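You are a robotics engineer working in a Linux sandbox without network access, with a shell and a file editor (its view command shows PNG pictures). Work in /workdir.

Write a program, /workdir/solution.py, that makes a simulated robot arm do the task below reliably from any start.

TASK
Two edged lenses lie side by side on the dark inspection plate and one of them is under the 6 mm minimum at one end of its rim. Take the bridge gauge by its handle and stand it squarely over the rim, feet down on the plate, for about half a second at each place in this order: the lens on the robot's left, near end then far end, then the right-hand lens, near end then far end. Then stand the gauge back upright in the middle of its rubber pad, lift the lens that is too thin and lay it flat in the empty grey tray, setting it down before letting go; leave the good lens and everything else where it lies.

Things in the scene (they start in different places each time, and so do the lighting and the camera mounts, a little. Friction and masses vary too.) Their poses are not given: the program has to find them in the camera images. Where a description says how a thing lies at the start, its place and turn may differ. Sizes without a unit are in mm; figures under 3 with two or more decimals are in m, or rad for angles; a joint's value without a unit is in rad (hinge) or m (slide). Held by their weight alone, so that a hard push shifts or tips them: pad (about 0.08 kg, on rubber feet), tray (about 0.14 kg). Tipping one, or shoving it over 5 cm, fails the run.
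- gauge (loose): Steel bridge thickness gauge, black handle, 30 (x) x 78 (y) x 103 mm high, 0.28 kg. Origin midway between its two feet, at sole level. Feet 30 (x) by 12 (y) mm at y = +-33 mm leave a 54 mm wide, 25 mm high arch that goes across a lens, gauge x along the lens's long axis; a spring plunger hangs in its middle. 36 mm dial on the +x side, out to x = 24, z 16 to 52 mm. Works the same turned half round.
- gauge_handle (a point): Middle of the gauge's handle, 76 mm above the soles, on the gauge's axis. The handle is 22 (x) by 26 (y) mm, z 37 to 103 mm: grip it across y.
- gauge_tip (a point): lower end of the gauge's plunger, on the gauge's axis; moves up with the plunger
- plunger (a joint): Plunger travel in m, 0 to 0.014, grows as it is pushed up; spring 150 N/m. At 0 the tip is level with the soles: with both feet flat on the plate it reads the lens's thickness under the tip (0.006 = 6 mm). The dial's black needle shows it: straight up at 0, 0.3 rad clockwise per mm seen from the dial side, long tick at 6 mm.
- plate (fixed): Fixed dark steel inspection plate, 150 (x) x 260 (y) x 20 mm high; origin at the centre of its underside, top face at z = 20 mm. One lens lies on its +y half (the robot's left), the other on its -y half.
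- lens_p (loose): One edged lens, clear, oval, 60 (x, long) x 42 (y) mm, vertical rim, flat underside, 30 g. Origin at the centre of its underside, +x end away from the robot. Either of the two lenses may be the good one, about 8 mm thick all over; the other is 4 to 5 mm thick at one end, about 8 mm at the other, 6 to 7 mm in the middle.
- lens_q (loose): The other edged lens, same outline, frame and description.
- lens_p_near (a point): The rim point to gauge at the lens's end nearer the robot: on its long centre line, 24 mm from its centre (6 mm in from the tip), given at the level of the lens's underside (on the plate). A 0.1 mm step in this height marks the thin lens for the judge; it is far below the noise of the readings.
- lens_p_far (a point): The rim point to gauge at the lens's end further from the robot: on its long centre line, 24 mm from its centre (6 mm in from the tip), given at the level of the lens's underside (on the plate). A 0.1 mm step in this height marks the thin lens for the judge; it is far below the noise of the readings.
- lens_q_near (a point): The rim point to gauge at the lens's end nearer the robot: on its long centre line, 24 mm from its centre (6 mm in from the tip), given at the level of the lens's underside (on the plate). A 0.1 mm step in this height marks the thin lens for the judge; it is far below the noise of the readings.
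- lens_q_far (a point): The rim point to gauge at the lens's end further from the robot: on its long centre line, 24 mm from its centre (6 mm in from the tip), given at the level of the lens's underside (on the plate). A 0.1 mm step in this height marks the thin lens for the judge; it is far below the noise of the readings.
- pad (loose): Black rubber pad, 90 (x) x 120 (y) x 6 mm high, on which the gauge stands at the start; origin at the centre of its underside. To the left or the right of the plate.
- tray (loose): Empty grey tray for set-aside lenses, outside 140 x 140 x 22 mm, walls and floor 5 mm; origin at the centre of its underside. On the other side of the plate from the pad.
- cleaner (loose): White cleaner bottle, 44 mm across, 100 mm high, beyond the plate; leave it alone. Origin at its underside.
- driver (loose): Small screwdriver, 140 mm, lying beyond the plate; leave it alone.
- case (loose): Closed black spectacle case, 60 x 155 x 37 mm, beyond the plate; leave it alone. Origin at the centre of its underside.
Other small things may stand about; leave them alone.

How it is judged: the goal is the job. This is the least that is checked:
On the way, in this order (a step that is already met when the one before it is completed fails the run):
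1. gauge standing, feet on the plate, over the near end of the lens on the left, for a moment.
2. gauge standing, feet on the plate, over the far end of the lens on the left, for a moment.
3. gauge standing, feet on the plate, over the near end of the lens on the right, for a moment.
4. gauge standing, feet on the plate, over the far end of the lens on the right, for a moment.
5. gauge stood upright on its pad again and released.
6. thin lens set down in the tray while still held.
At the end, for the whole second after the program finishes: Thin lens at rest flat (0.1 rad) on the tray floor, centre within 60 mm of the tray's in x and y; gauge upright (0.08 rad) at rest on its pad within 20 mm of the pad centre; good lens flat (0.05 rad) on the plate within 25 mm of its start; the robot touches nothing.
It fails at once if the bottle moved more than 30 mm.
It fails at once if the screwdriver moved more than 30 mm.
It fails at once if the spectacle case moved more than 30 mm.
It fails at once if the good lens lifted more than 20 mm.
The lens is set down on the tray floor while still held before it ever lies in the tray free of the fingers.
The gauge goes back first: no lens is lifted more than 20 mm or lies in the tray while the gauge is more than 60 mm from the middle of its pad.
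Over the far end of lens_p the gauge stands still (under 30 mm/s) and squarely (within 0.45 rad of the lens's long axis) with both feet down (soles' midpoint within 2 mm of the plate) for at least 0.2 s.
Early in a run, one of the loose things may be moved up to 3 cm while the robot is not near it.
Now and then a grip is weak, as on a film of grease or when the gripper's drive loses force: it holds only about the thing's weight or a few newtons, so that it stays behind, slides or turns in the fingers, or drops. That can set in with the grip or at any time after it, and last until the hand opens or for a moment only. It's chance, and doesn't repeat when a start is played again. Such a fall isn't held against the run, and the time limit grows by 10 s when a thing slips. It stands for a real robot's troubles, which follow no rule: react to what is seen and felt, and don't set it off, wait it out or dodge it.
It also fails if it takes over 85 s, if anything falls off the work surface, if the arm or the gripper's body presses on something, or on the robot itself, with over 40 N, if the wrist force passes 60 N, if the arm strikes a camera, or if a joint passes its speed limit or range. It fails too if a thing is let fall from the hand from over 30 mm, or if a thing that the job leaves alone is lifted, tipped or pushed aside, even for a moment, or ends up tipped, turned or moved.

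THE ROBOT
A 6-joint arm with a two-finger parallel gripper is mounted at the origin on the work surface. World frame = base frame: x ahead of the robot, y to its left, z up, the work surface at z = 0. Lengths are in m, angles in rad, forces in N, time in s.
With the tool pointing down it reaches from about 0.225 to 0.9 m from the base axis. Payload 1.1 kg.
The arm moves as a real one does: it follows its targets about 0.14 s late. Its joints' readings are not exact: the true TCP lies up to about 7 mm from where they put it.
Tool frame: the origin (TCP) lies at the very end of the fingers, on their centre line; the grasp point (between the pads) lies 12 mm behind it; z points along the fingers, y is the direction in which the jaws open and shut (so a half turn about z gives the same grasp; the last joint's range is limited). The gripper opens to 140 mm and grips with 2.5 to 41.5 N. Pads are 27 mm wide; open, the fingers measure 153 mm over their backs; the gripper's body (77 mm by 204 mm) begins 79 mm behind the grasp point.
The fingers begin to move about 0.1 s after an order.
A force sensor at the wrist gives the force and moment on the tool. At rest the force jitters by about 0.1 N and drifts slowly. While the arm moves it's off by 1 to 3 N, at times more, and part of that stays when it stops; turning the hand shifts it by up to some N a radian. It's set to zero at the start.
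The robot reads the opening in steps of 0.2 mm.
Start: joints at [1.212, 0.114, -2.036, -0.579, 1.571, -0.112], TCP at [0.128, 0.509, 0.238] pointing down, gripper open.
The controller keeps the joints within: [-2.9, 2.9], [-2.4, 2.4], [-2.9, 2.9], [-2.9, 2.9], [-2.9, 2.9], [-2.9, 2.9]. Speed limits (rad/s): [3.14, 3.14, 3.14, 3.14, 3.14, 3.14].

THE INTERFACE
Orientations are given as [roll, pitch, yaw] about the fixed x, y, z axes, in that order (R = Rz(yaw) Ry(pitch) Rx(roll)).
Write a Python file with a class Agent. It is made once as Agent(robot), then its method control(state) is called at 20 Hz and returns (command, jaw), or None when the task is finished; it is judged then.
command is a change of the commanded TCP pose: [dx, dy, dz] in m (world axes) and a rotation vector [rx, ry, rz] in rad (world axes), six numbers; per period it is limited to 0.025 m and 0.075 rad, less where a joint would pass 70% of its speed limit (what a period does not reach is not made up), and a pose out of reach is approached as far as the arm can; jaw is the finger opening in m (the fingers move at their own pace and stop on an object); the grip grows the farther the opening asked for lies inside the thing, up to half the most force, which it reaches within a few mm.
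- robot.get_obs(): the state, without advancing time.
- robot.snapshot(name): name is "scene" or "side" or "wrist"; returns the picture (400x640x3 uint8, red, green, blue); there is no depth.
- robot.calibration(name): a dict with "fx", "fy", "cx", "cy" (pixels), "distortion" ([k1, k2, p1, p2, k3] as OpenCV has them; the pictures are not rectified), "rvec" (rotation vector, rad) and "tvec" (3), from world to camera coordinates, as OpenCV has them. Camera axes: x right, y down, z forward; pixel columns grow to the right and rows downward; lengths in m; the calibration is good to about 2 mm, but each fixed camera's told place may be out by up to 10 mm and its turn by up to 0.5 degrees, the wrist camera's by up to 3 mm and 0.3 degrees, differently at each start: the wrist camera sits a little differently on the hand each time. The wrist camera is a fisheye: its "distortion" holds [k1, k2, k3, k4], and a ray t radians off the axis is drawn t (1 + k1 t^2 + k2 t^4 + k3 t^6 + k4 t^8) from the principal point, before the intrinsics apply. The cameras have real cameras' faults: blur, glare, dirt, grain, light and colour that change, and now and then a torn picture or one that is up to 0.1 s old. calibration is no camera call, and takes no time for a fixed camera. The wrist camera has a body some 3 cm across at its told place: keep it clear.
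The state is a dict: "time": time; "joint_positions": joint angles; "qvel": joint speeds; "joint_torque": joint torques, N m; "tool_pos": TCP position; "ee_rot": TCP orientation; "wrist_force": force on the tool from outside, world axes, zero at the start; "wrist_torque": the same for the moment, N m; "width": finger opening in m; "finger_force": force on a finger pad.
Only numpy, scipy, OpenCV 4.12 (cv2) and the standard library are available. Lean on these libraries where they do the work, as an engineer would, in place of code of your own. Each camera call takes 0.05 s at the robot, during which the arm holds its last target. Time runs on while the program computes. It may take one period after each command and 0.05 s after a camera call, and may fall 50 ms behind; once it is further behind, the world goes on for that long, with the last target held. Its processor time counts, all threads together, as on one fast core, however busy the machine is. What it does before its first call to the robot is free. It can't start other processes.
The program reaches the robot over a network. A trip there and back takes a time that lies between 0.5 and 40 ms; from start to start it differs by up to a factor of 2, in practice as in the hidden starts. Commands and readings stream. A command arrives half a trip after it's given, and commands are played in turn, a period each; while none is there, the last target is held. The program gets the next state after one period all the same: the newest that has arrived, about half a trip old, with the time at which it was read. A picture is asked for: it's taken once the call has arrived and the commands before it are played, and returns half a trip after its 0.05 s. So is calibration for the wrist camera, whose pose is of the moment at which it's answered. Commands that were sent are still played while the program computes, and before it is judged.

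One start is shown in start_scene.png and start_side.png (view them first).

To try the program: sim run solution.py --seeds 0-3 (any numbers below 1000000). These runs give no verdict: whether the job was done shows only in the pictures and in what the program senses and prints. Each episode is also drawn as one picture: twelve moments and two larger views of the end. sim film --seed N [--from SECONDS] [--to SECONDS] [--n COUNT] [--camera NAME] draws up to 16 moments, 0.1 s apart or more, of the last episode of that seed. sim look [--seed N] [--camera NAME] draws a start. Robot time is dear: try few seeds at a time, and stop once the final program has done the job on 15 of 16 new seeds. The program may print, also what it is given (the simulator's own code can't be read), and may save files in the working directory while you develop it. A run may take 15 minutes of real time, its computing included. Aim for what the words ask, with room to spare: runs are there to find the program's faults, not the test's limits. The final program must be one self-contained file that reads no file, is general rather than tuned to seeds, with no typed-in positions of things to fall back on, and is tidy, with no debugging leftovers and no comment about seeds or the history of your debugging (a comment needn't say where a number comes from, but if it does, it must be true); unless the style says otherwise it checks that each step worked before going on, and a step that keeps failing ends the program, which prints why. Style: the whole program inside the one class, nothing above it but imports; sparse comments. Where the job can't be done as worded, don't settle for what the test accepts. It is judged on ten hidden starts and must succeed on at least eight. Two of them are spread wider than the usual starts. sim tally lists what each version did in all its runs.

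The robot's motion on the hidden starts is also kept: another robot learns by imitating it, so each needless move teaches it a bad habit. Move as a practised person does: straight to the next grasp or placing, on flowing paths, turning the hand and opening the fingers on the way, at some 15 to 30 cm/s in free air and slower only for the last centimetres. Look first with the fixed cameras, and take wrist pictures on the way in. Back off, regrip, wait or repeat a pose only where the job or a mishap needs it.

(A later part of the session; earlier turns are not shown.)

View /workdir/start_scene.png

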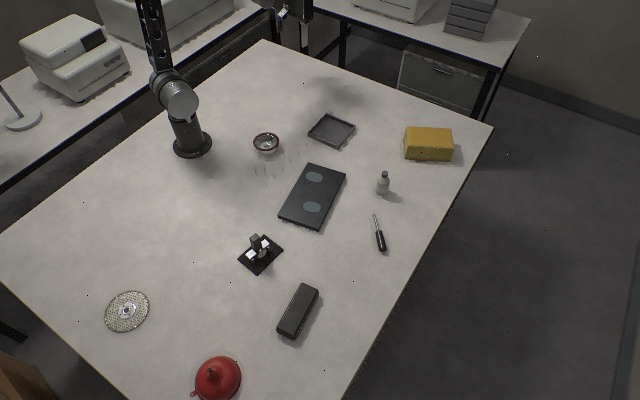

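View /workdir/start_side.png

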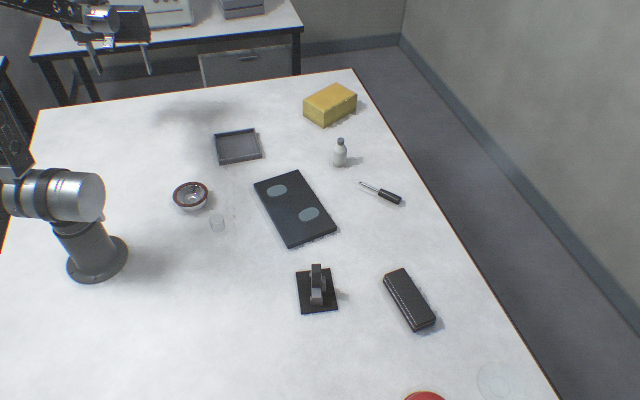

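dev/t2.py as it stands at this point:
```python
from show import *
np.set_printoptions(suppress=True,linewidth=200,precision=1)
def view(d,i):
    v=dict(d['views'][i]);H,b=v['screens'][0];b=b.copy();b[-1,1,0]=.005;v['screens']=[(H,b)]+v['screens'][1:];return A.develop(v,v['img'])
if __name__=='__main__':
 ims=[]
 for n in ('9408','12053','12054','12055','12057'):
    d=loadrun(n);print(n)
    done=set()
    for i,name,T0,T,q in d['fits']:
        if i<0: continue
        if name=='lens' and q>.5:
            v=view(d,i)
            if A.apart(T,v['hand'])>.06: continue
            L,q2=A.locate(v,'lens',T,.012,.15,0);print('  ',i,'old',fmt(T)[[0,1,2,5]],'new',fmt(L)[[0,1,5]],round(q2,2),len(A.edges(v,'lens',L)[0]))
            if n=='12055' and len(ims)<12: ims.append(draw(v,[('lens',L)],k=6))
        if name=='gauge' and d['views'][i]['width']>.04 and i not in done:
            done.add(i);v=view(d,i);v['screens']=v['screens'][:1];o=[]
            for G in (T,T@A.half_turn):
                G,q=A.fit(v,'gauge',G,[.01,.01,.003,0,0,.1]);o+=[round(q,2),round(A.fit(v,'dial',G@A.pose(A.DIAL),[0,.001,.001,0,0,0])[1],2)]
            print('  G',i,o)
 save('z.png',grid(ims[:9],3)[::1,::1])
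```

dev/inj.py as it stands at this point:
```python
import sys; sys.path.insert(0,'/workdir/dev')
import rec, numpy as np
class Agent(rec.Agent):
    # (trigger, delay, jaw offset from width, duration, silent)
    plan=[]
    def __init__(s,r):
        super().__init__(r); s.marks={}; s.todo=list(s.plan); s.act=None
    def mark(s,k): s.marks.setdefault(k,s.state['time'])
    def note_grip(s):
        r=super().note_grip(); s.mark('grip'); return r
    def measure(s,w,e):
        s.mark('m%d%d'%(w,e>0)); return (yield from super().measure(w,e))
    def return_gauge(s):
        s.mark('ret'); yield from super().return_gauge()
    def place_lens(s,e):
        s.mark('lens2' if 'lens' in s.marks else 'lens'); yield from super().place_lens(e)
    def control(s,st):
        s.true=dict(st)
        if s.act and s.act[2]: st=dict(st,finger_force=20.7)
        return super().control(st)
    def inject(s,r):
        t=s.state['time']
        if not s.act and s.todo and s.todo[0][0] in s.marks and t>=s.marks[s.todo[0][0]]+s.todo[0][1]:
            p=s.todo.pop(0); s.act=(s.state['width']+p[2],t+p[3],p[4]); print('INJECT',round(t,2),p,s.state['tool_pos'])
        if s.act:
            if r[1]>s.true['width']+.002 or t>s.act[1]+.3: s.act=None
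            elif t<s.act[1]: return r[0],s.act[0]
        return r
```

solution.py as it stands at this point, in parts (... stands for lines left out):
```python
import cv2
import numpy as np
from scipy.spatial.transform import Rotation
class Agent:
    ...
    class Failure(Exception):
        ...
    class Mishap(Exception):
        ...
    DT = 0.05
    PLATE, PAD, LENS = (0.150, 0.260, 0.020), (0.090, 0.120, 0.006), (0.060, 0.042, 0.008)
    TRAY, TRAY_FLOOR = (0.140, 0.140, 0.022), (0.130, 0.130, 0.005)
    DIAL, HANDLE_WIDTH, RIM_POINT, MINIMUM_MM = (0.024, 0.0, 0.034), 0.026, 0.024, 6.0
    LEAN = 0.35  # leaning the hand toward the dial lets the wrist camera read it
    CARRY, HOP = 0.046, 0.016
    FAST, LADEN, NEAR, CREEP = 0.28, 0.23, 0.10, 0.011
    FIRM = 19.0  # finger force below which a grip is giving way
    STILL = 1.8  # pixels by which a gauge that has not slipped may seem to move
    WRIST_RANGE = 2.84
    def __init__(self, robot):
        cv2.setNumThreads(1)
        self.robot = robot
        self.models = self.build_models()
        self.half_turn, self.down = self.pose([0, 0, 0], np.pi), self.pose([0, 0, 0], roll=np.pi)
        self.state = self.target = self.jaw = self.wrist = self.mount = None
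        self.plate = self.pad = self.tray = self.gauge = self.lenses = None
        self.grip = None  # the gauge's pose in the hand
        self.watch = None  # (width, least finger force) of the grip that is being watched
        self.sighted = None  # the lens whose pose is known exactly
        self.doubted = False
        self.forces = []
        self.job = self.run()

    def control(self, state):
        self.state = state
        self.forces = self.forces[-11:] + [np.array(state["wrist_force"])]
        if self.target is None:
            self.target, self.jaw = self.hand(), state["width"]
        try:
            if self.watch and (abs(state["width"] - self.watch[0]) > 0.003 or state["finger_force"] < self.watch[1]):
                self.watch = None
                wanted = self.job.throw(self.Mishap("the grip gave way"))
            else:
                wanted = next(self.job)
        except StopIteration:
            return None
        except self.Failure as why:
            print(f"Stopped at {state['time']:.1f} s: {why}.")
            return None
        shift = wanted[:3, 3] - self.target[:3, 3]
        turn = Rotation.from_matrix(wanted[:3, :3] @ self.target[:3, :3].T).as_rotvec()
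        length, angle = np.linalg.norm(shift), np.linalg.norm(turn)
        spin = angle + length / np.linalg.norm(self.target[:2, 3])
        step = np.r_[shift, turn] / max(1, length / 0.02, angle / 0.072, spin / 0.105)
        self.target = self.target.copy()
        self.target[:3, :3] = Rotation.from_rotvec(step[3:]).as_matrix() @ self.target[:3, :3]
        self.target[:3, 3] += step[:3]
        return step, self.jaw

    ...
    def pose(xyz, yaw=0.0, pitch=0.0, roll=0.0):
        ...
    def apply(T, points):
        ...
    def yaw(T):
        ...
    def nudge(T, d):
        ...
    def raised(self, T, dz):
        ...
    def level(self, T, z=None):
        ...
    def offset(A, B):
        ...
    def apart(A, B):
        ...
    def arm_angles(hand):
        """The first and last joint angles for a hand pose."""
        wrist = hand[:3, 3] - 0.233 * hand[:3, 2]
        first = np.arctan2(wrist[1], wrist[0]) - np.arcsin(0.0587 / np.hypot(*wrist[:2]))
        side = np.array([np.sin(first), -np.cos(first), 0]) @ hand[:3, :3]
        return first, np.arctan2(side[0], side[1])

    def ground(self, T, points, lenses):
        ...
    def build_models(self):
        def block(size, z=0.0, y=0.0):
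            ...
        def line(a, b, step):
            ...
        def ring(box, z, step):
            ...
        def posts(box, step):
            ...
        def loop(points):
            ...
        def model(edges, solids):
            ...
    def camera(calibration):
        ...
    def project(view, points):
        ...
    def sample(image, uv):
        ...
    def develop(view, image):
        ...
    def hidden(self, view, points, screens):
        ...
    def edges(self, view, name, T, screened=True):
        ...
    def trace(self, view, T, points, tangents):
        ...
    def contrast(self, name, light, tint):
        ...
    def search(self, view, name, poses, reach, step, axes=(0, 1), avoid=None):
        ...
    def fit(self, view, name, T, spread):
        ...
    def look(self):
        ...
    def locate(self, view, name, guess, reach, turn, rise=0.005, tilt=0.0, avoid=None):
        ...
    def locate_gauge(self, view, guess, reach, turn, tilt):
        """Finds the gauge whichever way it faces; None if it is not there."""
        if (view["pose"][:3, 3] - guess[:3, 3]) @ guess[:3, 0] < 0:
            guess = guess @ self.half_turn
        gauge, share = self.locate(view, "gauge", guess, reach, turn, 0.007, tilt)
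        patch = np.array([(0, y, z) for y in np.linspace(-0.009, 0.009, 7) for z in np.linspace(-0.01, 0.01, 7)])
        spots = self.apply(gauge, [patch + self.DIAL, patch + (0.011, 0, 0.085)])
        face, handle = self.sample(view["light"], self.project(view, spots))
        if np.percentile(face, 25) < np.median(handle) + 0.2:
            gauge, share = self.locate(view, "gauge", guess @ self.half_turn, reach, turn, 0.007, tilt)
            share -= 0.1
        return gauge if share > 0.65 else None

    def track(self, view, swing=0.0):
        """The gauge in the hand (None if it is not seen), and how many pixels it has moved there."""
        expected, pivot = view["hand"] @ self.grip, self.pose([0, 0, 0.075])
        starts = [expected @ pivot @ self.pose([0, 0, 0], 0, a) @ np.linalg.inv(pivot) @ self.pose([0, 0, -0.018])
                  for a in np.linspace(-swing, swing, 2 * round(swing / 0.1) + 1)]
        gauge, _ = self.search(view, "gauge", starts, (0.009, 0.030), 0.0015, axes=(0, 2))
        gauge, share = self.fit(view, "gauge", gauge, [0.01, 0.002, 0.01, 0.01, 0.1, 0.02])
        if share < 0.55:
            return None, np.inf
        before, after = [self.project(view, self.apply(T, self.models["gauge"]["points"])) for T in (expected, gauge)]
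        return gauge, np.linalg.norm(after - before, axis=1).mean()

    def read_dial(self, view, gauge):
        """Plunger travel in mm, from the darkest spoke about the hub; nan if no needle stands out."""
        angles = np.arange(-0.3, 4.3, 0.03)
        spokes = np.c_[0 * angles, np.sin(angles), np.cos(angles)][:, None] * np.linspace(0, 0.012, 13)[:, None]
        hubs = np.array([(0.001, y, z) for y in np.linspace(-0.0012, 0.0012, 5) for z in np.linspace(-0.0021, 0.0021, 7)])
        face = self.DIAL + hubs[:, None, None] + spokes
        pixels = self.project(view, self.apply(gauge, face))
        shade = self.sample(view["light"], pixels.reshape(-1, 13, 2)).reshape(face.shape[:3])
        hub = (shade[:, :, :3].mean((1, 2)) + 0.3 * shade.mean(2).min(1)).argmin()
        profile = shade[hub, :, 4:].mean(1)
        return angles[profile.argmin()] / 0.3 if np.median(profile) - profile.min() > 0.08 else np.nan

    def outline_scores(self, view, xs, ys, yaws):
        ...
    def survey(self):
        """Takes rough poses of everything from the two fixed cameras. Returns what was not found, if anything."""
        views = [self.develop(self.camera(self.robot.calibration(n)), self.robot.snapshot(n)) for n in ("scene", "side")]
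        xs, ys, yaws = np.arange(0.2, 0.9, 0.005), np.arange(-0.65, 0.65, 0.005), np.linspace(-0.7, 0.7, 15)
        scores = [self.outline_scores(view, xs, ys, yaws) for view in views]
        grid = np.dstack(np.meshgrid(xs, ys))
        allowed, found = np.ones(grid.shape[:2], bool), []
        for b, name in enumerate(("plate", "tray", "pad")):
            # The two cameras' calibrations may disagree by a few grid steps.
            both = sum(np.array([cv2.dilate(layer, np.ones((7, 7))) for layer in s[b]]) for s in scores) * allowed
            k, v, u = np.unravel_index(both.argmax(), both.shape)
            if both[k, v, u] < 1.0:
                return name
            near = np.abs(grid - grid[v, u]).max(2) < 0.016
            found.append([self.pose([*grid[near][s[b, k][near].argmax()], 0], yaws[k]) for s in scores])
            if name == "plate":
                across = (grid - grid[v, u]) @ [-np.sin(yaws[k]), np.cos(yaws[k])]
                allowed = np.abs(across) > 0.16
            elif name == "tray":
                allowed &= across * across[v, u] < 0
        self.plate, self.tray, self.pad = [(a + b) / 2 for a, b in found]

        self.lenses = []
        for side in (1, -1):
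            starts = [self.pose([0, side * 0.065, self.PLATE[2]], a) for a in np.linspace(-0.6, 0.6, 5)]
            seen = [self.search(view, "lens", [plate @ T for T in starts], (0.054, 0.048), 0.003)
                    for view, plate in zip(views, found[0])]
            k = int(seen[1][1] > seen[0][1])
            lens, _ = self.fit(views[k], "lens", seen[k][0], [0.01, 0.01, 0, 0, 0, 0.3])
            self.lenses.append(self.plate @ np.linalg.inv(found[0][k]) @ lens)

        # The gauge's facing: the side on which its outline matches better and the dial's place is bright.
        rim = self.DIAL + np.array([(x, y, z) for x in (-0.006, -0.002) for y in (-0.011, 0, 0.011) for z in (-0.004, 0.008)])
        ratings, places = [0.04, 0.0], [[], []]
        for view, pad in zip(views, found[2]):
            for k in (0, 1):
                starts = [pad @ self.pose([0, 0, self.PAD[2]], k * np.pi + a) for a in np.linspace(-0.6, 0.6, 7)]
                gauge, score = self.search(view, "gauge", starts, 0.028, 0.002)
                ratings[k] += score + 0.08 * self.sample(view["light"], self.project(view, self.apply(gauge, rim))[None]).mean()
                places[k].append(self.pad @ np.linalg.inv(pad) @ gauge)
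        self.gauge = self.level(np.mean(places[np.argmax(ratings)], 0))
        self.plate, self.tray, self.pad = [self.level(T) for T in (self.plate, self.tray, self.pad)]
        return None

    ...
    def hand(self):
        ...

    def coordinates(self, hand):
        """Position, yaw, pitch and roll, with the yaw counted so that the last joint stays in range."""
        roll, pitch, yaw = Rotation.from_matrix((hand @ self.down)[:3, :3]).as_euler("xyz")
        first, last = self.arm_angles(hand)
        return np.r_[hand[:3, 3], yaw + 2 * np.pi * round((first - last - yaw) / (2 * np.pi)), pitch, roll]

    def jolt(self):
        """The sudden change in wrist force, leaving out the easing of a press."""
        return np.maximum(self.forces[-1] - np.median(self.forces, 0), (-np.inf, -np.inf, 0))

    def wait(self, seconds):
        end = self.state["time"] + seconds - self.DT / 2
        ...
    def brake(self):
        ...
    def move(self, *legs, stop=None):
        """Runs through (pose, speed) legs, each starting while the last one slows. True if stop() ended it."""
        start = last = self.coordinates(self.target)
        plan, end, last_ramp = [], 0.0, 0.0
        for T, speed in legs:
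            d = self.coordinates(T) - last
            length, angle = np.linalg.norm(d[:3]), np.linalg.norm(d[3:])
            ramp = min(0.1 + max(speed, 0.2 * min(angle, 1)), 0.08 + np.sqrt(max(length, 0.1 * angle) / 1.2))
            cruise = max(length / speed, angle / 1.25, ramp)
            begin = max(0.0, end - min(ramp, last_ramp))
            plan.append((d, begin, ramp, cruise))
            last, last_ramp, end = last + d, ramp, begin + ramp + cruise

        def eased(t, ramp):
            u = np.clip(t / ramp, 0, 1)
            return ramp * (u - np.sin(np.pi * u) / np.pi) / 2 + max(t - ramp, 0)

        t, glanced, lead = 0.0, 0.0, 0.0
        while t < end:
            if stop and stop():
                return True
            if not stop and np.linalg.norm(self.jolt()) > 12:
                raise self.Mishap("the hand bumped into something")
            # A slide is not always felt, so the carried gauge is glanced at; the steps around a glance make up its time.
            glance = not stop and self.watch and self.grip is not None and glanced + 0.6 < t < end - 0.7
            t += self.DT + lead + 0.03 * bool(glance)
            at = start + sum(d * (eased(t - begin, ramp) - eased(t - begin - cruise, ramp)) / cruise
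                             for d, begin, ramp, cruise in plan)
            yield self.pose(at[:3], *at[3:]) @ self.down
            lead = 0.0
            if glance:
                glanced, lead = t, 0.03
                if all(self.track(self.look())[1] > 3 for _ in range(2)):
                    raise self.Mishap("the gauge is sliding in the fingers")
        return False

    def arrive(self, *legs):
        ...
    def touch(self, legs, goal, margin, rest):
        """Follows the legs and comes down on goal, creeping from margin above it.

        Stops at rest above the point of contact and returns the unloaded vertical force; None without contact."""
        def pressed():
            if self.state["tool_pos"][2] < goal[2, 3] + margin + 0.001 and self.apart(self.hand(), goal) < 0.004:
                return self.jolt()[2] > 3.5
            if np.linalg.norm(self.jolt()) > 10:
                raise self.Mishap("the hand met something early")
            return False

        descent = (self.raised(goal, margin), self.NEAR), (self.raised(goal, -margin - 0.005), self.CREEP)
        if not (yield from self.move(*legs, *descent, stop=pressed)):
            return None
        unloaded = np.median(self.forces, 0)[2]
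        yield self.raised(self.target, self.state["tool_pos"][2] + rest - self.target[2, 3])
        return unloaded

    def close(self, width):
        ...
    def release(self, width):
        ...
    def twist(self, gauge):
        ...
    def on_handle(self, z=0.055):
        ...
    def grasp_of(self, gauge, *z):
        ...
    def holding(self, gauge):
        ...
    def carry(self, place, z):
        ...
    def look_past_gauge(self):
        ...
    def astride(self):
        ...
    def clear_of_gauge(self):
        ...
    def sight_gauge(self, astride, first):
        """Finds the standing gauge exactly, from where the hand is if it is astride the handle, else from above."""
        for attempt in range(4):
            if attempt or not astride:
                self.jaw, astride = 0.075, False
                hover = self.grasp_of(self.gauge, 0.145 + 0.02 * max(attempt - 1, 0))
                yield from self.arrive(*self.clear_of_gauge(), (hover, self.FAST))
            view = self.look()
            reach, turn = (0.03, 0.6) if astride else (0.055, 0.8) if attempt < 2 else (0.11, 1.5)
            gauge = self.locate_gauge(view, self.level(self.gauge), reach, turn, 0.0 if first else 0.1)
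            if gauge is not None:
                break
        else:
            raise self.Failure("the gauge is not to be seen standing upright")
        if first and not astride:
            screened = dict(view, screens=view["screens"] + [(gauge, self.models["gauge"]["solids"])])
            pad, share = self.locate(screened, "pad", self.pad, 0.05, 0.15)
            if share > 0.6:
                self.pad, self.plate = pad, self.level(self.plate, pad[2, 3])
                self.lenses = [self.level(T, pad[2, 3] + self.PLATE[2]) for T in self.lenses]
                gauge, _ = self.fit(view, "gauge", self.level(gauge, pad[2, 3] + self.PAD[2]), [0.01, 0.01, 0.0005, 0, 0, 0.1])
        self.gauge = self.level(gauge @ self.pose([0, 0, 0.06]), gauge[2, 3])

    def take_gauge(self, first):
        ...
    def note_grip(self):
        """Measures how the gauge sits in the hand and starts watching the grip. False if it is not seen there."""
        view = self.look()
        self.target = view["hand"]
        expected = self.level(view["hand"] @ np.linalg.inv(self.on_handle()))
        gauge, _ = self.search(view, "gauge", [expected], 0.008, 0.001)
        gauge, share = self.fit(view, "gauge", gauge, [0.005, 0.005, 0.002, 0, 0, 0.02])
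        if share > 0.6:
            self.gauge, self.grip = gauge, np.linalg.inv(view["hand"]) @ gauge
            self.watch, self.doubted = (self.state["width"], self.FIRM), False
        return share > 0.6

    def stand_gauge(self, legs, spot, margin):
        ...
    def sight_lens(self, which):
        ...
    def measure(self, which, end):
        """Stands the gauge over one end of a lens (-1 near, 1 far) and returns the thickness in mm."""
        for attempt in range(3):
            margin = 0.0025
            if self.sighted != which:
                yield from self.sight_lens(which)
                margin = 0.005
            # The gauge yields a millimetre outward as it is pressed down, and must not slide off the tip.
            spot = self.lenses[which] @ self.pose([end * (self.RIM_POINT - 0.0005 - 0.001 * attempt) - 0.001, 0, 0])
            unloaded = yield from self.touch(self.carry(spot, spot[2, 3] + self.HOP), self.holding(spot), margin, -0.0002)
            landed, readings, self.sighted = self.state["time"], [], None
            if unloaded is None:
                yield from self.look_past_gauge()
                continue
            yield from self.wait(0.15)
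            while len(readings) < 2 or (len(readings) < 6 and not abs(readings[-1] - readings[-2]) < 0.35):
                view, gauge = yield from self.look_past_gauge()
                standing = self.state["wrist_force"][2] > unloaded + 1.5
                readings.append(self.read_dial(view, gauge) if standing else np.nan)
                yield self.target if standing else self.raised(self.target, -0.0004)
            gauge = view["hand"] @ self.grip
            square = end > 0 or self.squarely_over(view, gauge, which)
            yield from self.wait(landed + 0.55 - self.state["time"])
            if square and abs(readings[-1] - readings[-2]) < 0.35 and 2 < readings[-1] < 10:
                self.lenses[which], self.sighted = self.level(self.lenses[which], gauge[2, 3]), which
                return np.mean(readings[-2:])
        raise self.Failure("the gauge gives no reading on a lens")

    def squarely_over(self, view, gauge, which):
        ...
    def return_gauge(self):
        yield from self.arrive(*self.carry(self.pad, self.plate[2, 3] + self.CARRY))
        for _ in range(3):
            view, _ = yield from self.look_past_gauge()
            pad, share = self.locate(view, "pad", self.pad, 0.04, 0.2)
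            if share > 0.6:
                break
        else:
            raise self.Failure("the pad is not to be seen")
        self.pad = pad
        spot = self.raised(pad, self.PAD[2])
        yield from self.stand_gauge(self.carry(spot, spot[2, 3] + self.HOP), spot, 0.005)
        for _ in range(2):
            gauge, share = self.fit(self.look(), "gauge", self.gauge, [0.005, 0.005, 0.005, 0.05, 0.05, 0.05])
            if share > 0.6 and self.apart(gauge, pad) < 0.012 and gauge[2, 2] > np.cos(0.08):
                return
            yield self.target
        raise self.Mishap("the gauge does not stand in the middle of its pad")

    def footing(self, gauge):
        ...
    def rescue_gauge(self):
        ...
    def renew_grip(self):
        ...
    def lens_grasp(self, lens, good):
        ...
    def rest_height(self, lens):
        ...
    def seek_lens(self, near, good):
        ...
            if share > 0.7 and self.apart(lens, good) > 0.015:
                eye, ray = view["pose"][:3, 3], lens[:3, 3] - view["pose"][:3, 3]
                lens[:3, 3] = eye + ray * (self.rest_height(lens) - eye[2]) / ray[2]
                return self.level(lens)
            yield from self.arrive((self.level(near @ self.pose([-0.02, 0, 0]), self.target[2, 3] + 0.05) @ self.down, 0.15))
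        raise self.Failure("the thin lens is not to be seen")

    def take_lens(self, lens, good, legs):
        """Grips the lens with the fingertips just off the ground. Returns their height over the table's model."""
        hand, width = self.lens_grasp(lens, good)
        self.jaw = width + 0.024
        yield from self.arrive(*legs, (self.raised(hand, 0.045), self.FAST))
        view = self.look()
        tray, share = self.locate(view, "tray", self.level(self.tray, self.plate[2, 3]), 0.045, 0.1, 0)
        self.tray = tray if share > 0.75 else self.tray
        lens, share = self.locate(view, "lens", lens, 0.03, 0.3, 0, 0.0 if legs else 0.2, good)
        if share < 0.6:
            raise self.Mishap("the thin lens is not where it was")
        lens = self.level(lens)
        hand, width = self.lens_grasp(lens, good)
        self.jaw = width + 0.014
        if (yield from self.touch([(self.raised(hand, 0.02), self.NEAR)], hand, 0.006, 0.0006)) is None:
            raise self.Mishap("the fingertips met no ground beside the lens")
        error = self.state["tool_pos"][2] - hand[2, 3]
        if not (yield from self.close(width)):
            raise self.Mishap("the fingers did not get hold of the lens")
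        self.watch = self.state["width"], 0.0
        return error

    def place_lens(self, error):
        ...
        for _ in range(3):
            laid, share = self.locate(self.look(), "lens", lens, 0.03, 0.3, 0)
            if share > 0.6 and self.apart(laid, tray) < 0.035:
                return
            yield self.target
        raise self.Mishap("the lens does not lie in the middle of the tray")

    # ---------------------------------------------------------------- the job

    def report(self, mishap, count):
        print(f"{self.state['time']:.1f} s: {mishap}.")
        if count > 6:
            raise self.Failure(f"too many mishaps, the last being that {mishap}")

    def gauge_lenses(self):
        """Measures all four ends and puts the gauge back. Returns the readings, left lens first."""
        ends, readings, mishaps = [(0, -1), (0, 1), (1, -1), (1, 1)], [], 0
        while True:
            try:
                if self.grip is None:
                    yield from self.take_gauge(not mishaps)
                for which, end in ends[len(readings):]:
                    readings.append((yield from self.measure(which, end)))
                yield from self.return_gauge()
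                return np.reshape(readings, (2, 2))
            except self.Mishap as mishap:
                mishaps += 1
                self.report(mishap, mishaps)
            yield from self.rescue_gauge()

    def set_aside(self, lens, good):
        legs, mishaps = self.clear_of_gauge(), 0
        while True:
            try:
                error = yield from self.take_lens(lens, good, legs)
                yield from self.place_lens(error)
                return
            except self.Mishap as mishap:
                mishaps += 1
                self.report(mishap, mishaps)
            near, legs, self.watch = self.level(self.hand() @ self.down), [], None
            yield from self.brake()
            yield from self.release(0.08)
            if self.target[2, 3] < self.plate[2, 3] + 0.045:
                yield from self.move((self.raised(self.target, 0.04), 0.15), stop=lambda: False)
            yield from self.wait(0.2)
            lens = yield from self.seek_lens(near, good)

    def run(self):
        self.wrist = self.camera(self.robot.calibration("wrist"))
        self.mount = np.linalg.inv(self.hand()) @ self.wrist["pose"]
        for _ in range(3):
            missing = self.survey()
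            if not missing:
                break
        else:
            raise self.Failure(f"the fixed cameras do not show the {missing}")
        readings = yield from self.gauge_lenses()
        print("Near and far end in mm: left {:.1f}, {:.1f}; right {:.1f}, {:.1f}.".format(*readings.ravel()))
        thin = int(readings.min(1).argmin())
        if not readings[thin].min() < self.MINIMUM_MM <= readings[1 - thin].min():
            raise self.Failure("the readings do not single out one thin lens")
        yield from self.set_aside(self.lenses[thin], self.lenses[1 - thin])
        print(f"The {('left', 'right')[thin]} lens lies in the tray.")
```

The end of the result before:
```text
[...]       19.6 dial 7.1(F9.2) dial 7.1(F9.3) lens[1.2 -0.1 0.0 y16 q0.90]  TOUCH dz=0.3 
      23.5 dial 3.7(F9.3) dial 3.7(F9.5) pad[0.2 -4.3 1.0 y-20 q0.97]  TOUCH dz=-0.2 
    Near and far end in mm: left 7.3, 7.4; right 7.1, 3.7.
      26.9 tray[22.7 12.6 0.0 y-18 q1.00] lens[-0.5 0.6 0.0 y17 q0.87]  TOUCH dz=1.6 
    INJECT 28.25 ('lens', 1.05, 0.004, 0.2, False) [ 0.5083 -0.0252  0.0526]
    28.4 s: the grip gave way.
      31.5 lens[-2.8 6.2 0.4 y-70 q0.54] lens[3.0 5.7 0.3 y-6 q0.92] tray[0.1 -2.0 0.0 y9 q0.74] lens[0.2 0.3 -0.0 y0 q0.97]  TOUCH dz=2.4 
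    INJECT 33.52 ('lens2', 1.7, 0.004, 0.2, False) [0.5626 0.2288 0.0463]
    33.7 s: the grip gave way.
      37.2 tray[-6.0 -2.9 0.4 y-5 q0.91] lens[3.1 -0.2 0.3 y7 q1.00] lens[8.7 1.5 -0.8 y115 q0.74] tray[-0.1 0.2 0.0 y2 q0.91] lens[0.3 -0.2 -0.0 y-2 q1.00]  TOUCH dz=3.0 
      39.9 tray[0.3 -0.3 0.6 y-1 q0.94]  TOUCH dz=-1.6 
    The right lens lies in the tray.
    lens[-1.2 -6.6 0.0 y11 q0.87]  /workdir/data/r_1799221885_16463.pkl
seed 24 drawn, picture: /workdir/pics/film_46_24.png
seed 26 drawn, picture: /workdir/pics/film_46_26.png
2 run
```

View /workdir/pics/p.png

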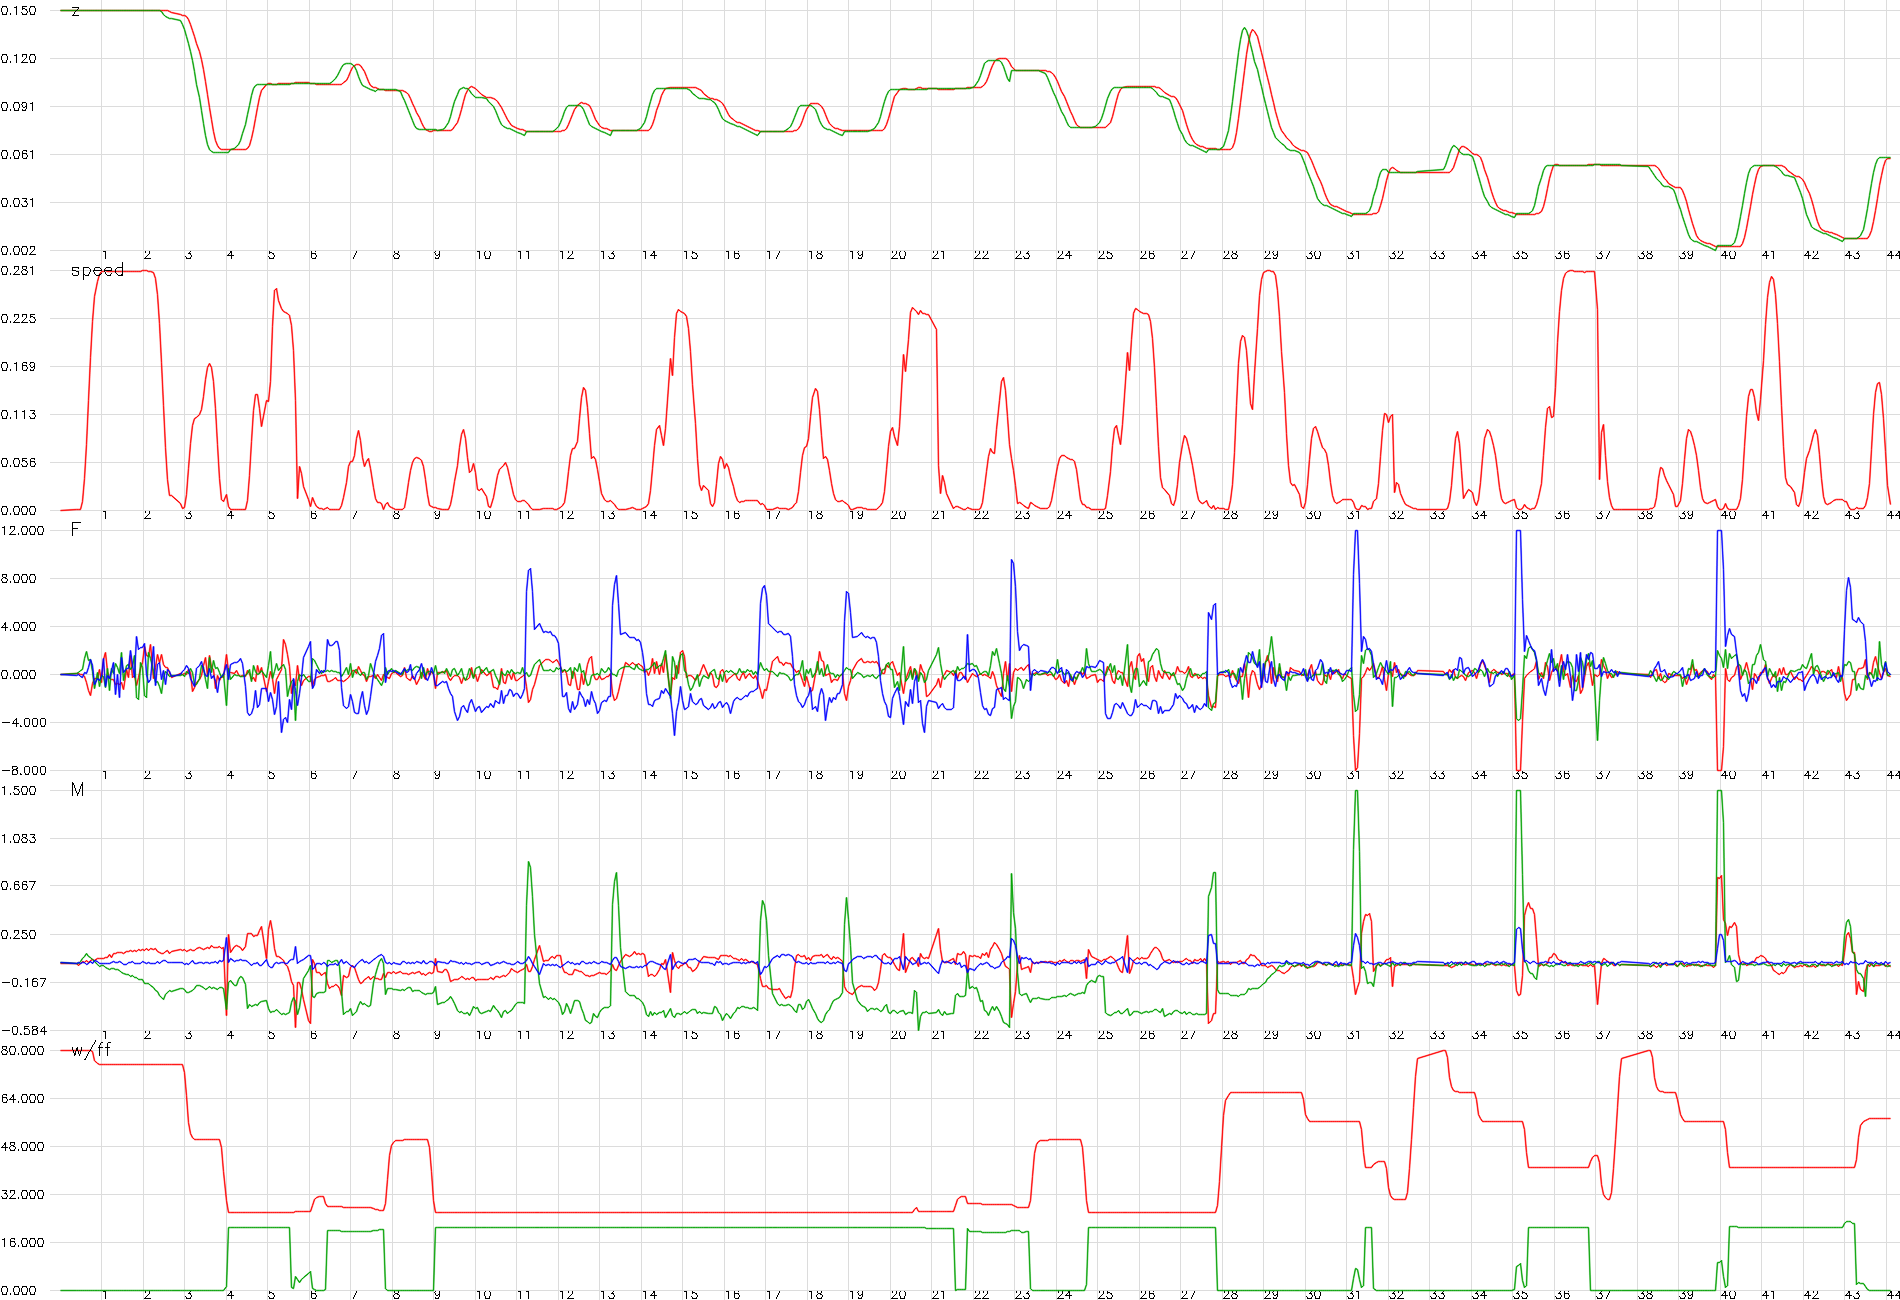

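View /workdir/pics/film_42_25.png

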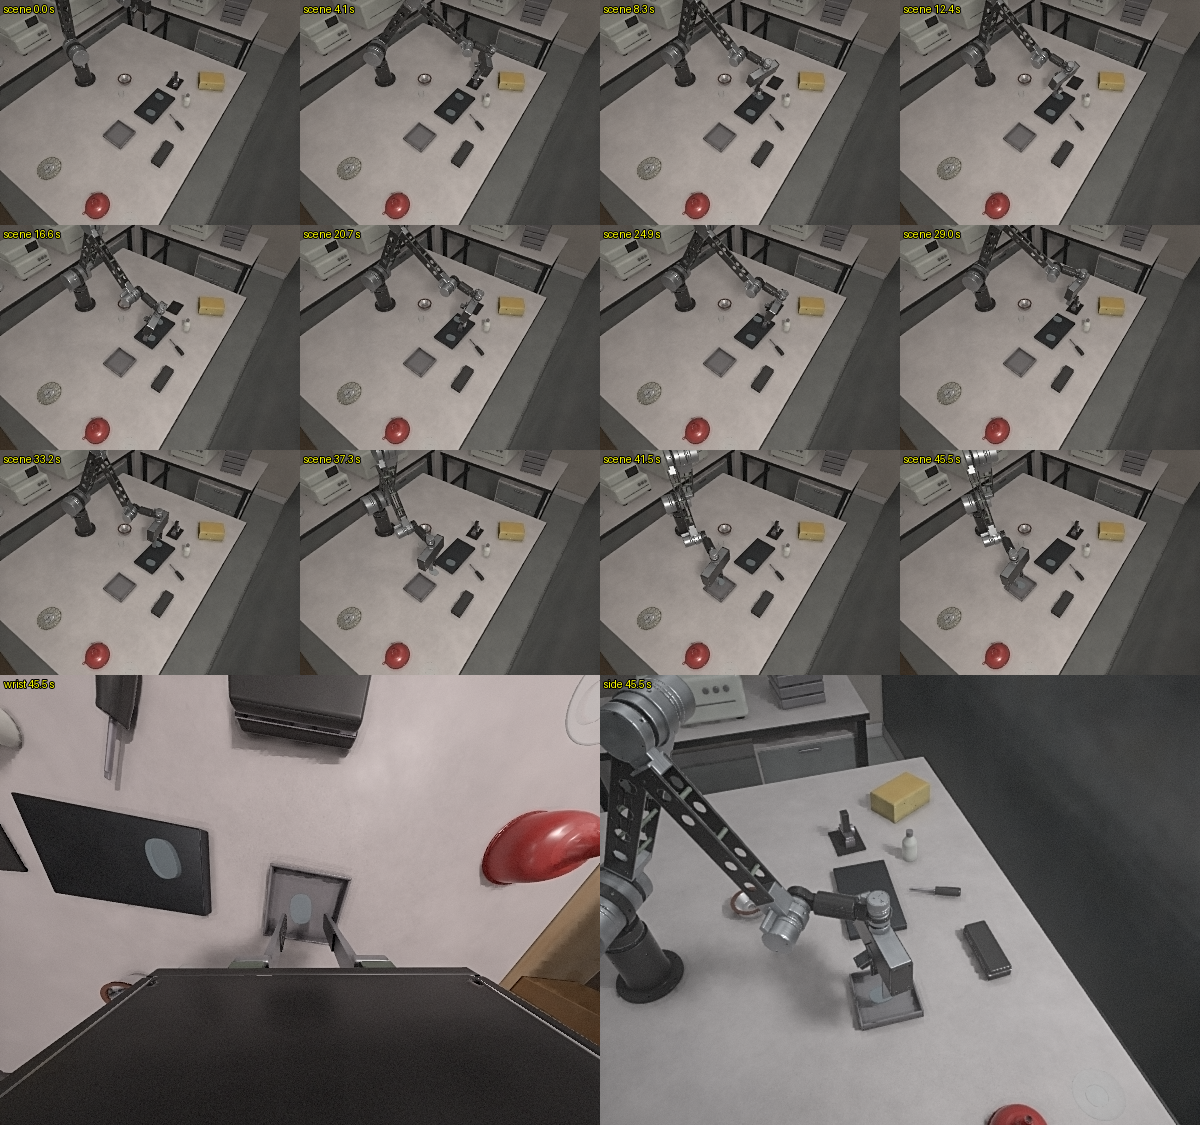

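```bash
cd /workdir; cp solution.py dev/v2.py; python3 - <<'E'
s=open('solution.py').read()
def rep(a,b):
    global s
    assert s.count(a)==1,(s.count(a),a)
    s=s.replace(a,b)
def between(a,b,new):
    global s
    i=s.index(a);j=s.index(b,i);s=s[:i]+new+s[j:]
rep("except self.Failure as why:","except (self.Failure, self.Mishap) as why:")
rep('''        profile = shade[hub, :, 4:].mean(1)
        return angles[profile.argmin()] / 0.3 if np.median(profile) - profile.min() > 0.08 else np.nan
''','''        needle = np.sort(cv2.blur(shade[hub], (1, 41))[:, 4:] - shade[hub, :, 4:], 1)[:, :-2].mean(1)
        return angles[needle.argmax()] / 0.3 if needle.max() > 0.04 else np.nan
''')
rep("angles = np.arange(-0.3, 4.3, 0.03)","angles = np.arange(-0.6, 4.5, 0.03)")
rep("if share < 0.55:\n            return None, np.inf","if share < 0.45:\n            return None, np.inf")
rep("return gauge if share > 0.65 else None","return gauge if share > 0.6 else None")
rep("t, glanced, lead = 0.0, 0.0, 0.0","t, glanced, lead = 0.0, -0.25, 0.0")
between("        def pressed():","        descent =",'''        def pressed():
            above = self.state["tool_pos"][2] - goal[2, 3] - margin
            if above < 0.006 and self.apart(self.hand(), goal) < 0.004:
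                return self.jolt()[2] > (3.5 if above < 0.001 else 7)
            if np.linalg.norm(self.jolt()) > 10:
                raise self.Mishap("the hand met something early")
            return False

''')
rep("(0.055, 0.8) if attempt < 2 else (0.11, 1.5)","(0.11, 1.5) if attempt else (0.055, 0.8)")
rep('''        if share > 0.6:
            self.gauge, self.grip = gauge, np.linalg.inv(view["hand"]) @ gauge
            self.watch, self.doubted = (self.state["width"], self.FIRM), False
        return share > 0.6
''','''        if share < 0.5:
            return False
        self.gauge, self.grip = gauge, np.linalg.inv(view["hand"]) @ gauge
        self.watch, self.doubted = (self.state["width"], self.FIRM), False
        return True
''')
rep('''            square = end > 0 or self.squarely_over(view, gauge, which)
            yield from self.wait(landed + 0.55 - self.state["time"])
''','''            square = abs(gauge[2, 3] - spot[2, 3]) < margin + 0.002 if end > 0 else self.squarely_over(view, gauge, which)
            yield from self.wait(landed + 0.45 - self.state["time"])
''')
rep("if share > 0.6 and self.apart(gauge, pad) < 0.012","if share > 0.5 and self.apart(gauge, pad) < 0.012")
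between("    def take_lens","    # ---------------------------------------------------------------- the job",'''    def take_lens(self, lens, good, fallen):
        """Grips the lens with the fingertips just off the ground, so that the lens will touch down before them."""
        hand, width = self.lens_grasp(lens, good)
        self.jaw = width + 0.024
        hover, legs = self.raised(hand, 0.045), []
        if not fallen:
            legs = self.clear_of_gauge()
            high, low = self.coordinates(legs[0][0] if legs else self.target), self.coordinates(hover)
            past = high + (low - high) * min(0.09 / self.apart(hover, self.target), 1) * (1, 1, 0, 1, 1, 1)
            legs.append((self.hand_at(past), self.FAST))
        yield from self.arrive(*legs, (hover, self.FAST))
        view = self.look()
        tray, share = self.locate(view, "tray", self.level(self.tray, self.plate[2, 3]), 0.045, 0.1, 0)
        self.tray = tray if share > 0.75 else self.tray
        lens, share = self.locate(view, "lens", lens, 0.03, 0.3, 0, 0.2 * fallen, good)
        if share < 0.6:
            raise self.Mishap("the thin lens is not where it was")
        hand, width = self.lens_grasp(self.level(lens), good)
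        self.jaw = width + 0.014
        goal = self.raised(hand, self.tip_error)
        if (yield from self.touch([(self.raised(goal, 0.02), self.NEAR)], goal, 0.006, 0.002)) is None:
            raise self.Mishap("the fingertips met no ground beside the lens")
        self.tip_error = np.clip(self.state["tool_pos"][2] - hand[2, 3], -0.006, 0.007)
        yield from self.wait(0.1)
        if not (yield from self.close(width)):
            raise self.Mishap("the fingers did not get hold of the lens")
        self.watch = self.state["width"], 0.0

    def place_lens(self):
        width, table = self.state["width"], self.plate[2, 3] + self.tip_error
        lift = self.raised(self.target, table + 0.052 - self.target[2, 3])
        yield from self.arrive((lift, 0.14), (self.level(self.tray, lift[2, 3]) @ self.down, self.FAST))
        for _ in range(3):
            tray, share = self.locate(self.look(), "tray", self.tray, 0.055, 0.15)
            if share > 0.5:
                break
            yield self.target
        else:
            raise self.Failure("the tray is not to be seen")
        self.tray = tray
        spot = self.level(tray, table + self.TRAY_FLOOR[2] + 0.002) @ self.down
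        if (yield from self.touch([(self.raised(spot, 0.026), 0.12)], spot, 0.005, 0.0)) is None:
            raise self.Mishap("the lens met no floor in the tray")
        yield from self.wait(0.15)
        lens = self.level(self.hand() @ self.down) @ self.pose([0, 0, -self.tip_error - 0.002], np.pi / 2 * (width > 0.051))
        yield from self.release(width + 0.016)
        yield from self.move((self.raised(self.target, 0.05), 0.15))
        yield from self.wait(0.15)
        for _ in range(3):
            laid, share = self.locate(self.look(), "lens", lens, 0.03, 0.3, 0)
            if share > 0.6 and self.apart(laid, tray) < 0.035:
                return
            yield self.target
        raise self.Mishap("the lens does not lie in the middle of the tray")

''')
rep('''        self.doubted = False
''','''        self.doubted = False  # the present grip has given way once
        self.tip_error = 0.001  # how much higher the fingertips meet the ground than the camera has it
''')
rep('''    def jolt(self):''','''    def hand_at(self, coordinates):
        return self.pose(coordinates[:3], *coordinates[3:]) @ self.down

    def jolt(self):''')
rep('''            at = start + sum(d * (eased(t - begin, ramp) - eased(t - begin - cruise, ramp)) / cruise
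                             for d, begin, ramp, cruise in plan)
            yield self.pose(at[:3], *at[3:]) @ self.down
''','''            yield self.hand_at(start + sum(d * (eased(t - begin, ramp) - eased(t - begin - cruise, ramp)) / cruise
                                           for d, begin, ramp, cruise in plan))
''')
rep('''                yield from self.return_gauge()
                return np.reshape(readings, (2, 2))
''','''                thin = np.reshape(readings, (2, 2)).min(1) < self.MINIMUM_MM
                if thin.sum() != 1:
                    readings = []
                    raise self.Mishap("the readings do not single out one thin lens")
                yield from self.return_gauge()
                print("Near and far end in mm: left {:.1f}, {:.1f}; right {:.1f}, {:.1f}.".format(*readings))
                return int(thin.argmax())
''')
rep("Returns the readings, left lens first.","Returns 0 if the left lens is the thin one, else 1.")
between("        readings = yield from self.gauge_lenses()","        yield from self.set_aside(",'''        thin = yield from self.gauge_lenses()
''')
rep("legs, mishaps = self.clear_of_gauge(), 0","mishaps = 0")
rep('''                error = yield from self.take_lens(lens, good, legs)
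                yield from self.place_lens(error)
''','''                yield from self.take_lens(lens, good, mishaps > 0)
                yield from self.place_lens()
''')
rep("near, legs, self.watch = self.level(self.hand() @ self.down), [], None","near, self.watch = self.level(self.hand() @ self.down), None")
rep('''        wrist = hand[:3, 3] - 0.233 * hand[:3, 2]
        first = np.arctan2(wrist[1], wrist[0]) - np.arcsin(0.0587 / np.hypot(*wrist[:2]))''','''        length, sideways = 0.233, 0.0587  # from the TCP to the wrist, and of the wrist from the base axis's plane
        wrist = hand[:3, 3] - length * hand[:3, 2]
        first = np.arctan2(wrist[1], wrist[0]) - np.arcsin(sideways / np.hypot(*wrist[:2]))''')
# split the survey
rep('''        self.plate, self.tray, self.pad = [(a + b) / 2 for a, b in found]

        self.lenses = []
        for side in (1, -1):
            starts = [self.pose([0, side * 0.065, self.PLATE[2]], a) for a in np.linspace(-0.6, 0.6, 5)]
            seen = [self.search(view, "lens", [plate @ T for T in starts], (0.054, 0.048), 0.003)
                    for view, plate in zip(views, found[0])]
            k = int(seen[1][1] > seen[0][1])
            lens, _ = self.fit(views[k], "lens", seen[k][0], [0.01, 0.01, 0, 0, 0, 0.3])
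            self.lenses.append(self.plate @ np.linalg.inv(found[0][k]) @ lens)

        # The gauge's facing: the side on which its outline matches better and the dial's place is bright.
''','''        self.plate, self.tray, self.pad = [self.level((a + b) / 2) for a, b in found]
        self.lenses = [self.survey_lens(views, found[0], side) for side in (1, -1)]
        self.gauge = self.survey_gauge(views, found[2])
        return None

    def survey_lens(self, views, plates, side):
        starts = [self.pose([0, side * self.PLATE[1] / 4, self.PLATE[2]], a) for a in np.linspace(-0.6, 0.6, 5)]
        seen = [self.search(view, "lens", [plate @ T for T in starts], (0.054, 0.048), 0.003) for view, plate in zip(views, plates)]
        k = int(seen[1][1] > seen[0][1])
        lens, _ = self.fit(views[k], "lens", seen[k][0], [0.01, 0.01, 0, 0, 0, 0.3])
        return self.plate @ np.linalg.inv(plates[k]) @ lens

    def survey_gauge(self, views, pads):
        """The gauge on its pad, facing the way in which its outline matches better and the dial's place is bright."""
''')
rep("zip(views, found[2]):","zip(views, pads):")
rep('''        self.gauge = self.level(np.mean(places[np.argmax(ratings)], 0))
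        self.plate, self.tray, self.pad = [self.level(T) for T in (self.plate, self.tray, self.pad)]
        return None
''','''        return self.level(np.mean(places[np.argmax(ratings)], 0))
''')
open('solution.py','w').write(s)
E
sed -i 's/def place_lens(s,e)/def place_lens(s)/; s/place_lens(e)/place_lens()/' dev/inj.py
cd dev; cat > t6.py <<'E'
from t2 import *
import v2
B=v2.Agent(None);rng=np.random.default_rng(0);R=[]
for f in sorted(glob.glob('../data/r_*'))[6:]:
    d=loadrun(f)
    for i,name,T0,T,q in d['fits']:
        if name=='gauge' and i>=0 and d['views'][i]['width']<.027 and q>.6:
            v=view(d,i);a,b=B.read_dial(v,T),A.read_dial(v,T)
            # haze, noise and a dirt spot on the dial
            im=v['img'].astype(np.float32);c=A.project(v,A.apply(T,A.DIAL))+rng.uniform(-12,12,2)
            Y,X=np.mgrid[:400,:640];im*=1-.45*np.exp(-((X-c[0])**2+(Y-c[1])**2)/(2*rng.uniform(2,8)**2))[...,None]
            im=np.clip(cv2.GaussianBlur(im,(0,0),.8)*.6+60+rng.normal(0,4,im.shape),0,255).astype(np.uint8)
            w=A.develop(dict(v),im);R.append((a,b,B.read_dial(w,T),A.read_dial(w,T)))
R=np.array(R);print(len(R))
for k in (1,2,3): print(k,'off>0.5:',(np.abs(R[:,k]-R[:,0])>.5).sum(),'nan',np.isnan(R[:,k]).sum())
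print(R[np.abs(R[:,1]-R[:,0])>.5]);print(R[~(np.abs(R[:,3]-R[:,0])<.6)][:20])
E
python3 t6.py
```

```text
298
1 off>0.5: 3 nan 0
2 off>0.5: 26 nan 7
3 off>0.5: 6 nan 5
[[ 9.1 -0.9 10.6 -0.2]
 [ 9.1 -0.9  8.8 11.7]
 [ 8.5  0.9  nan  nan]]
[[ 0.2  0.2  1.8  1.8]
 [ 7.   7.   nan  nan]
 [ 6.9  6.9 10.2 10.4]
 [ 3.7  3.7 11.  11. ]
 [ 9.1 -0.9 10.6 -0.2]
 [ 9.1 -0.9  8.8 11.7]
 [ 8.5  0.9  nan  nan]
 [ 0.1  0.1  0.3  nan]
 [ 7.1  7.  12.2 12.2]
 [ 7.1  7.  -0.2  nan]
 [ 0.3  0.  10.6  nan]]
```

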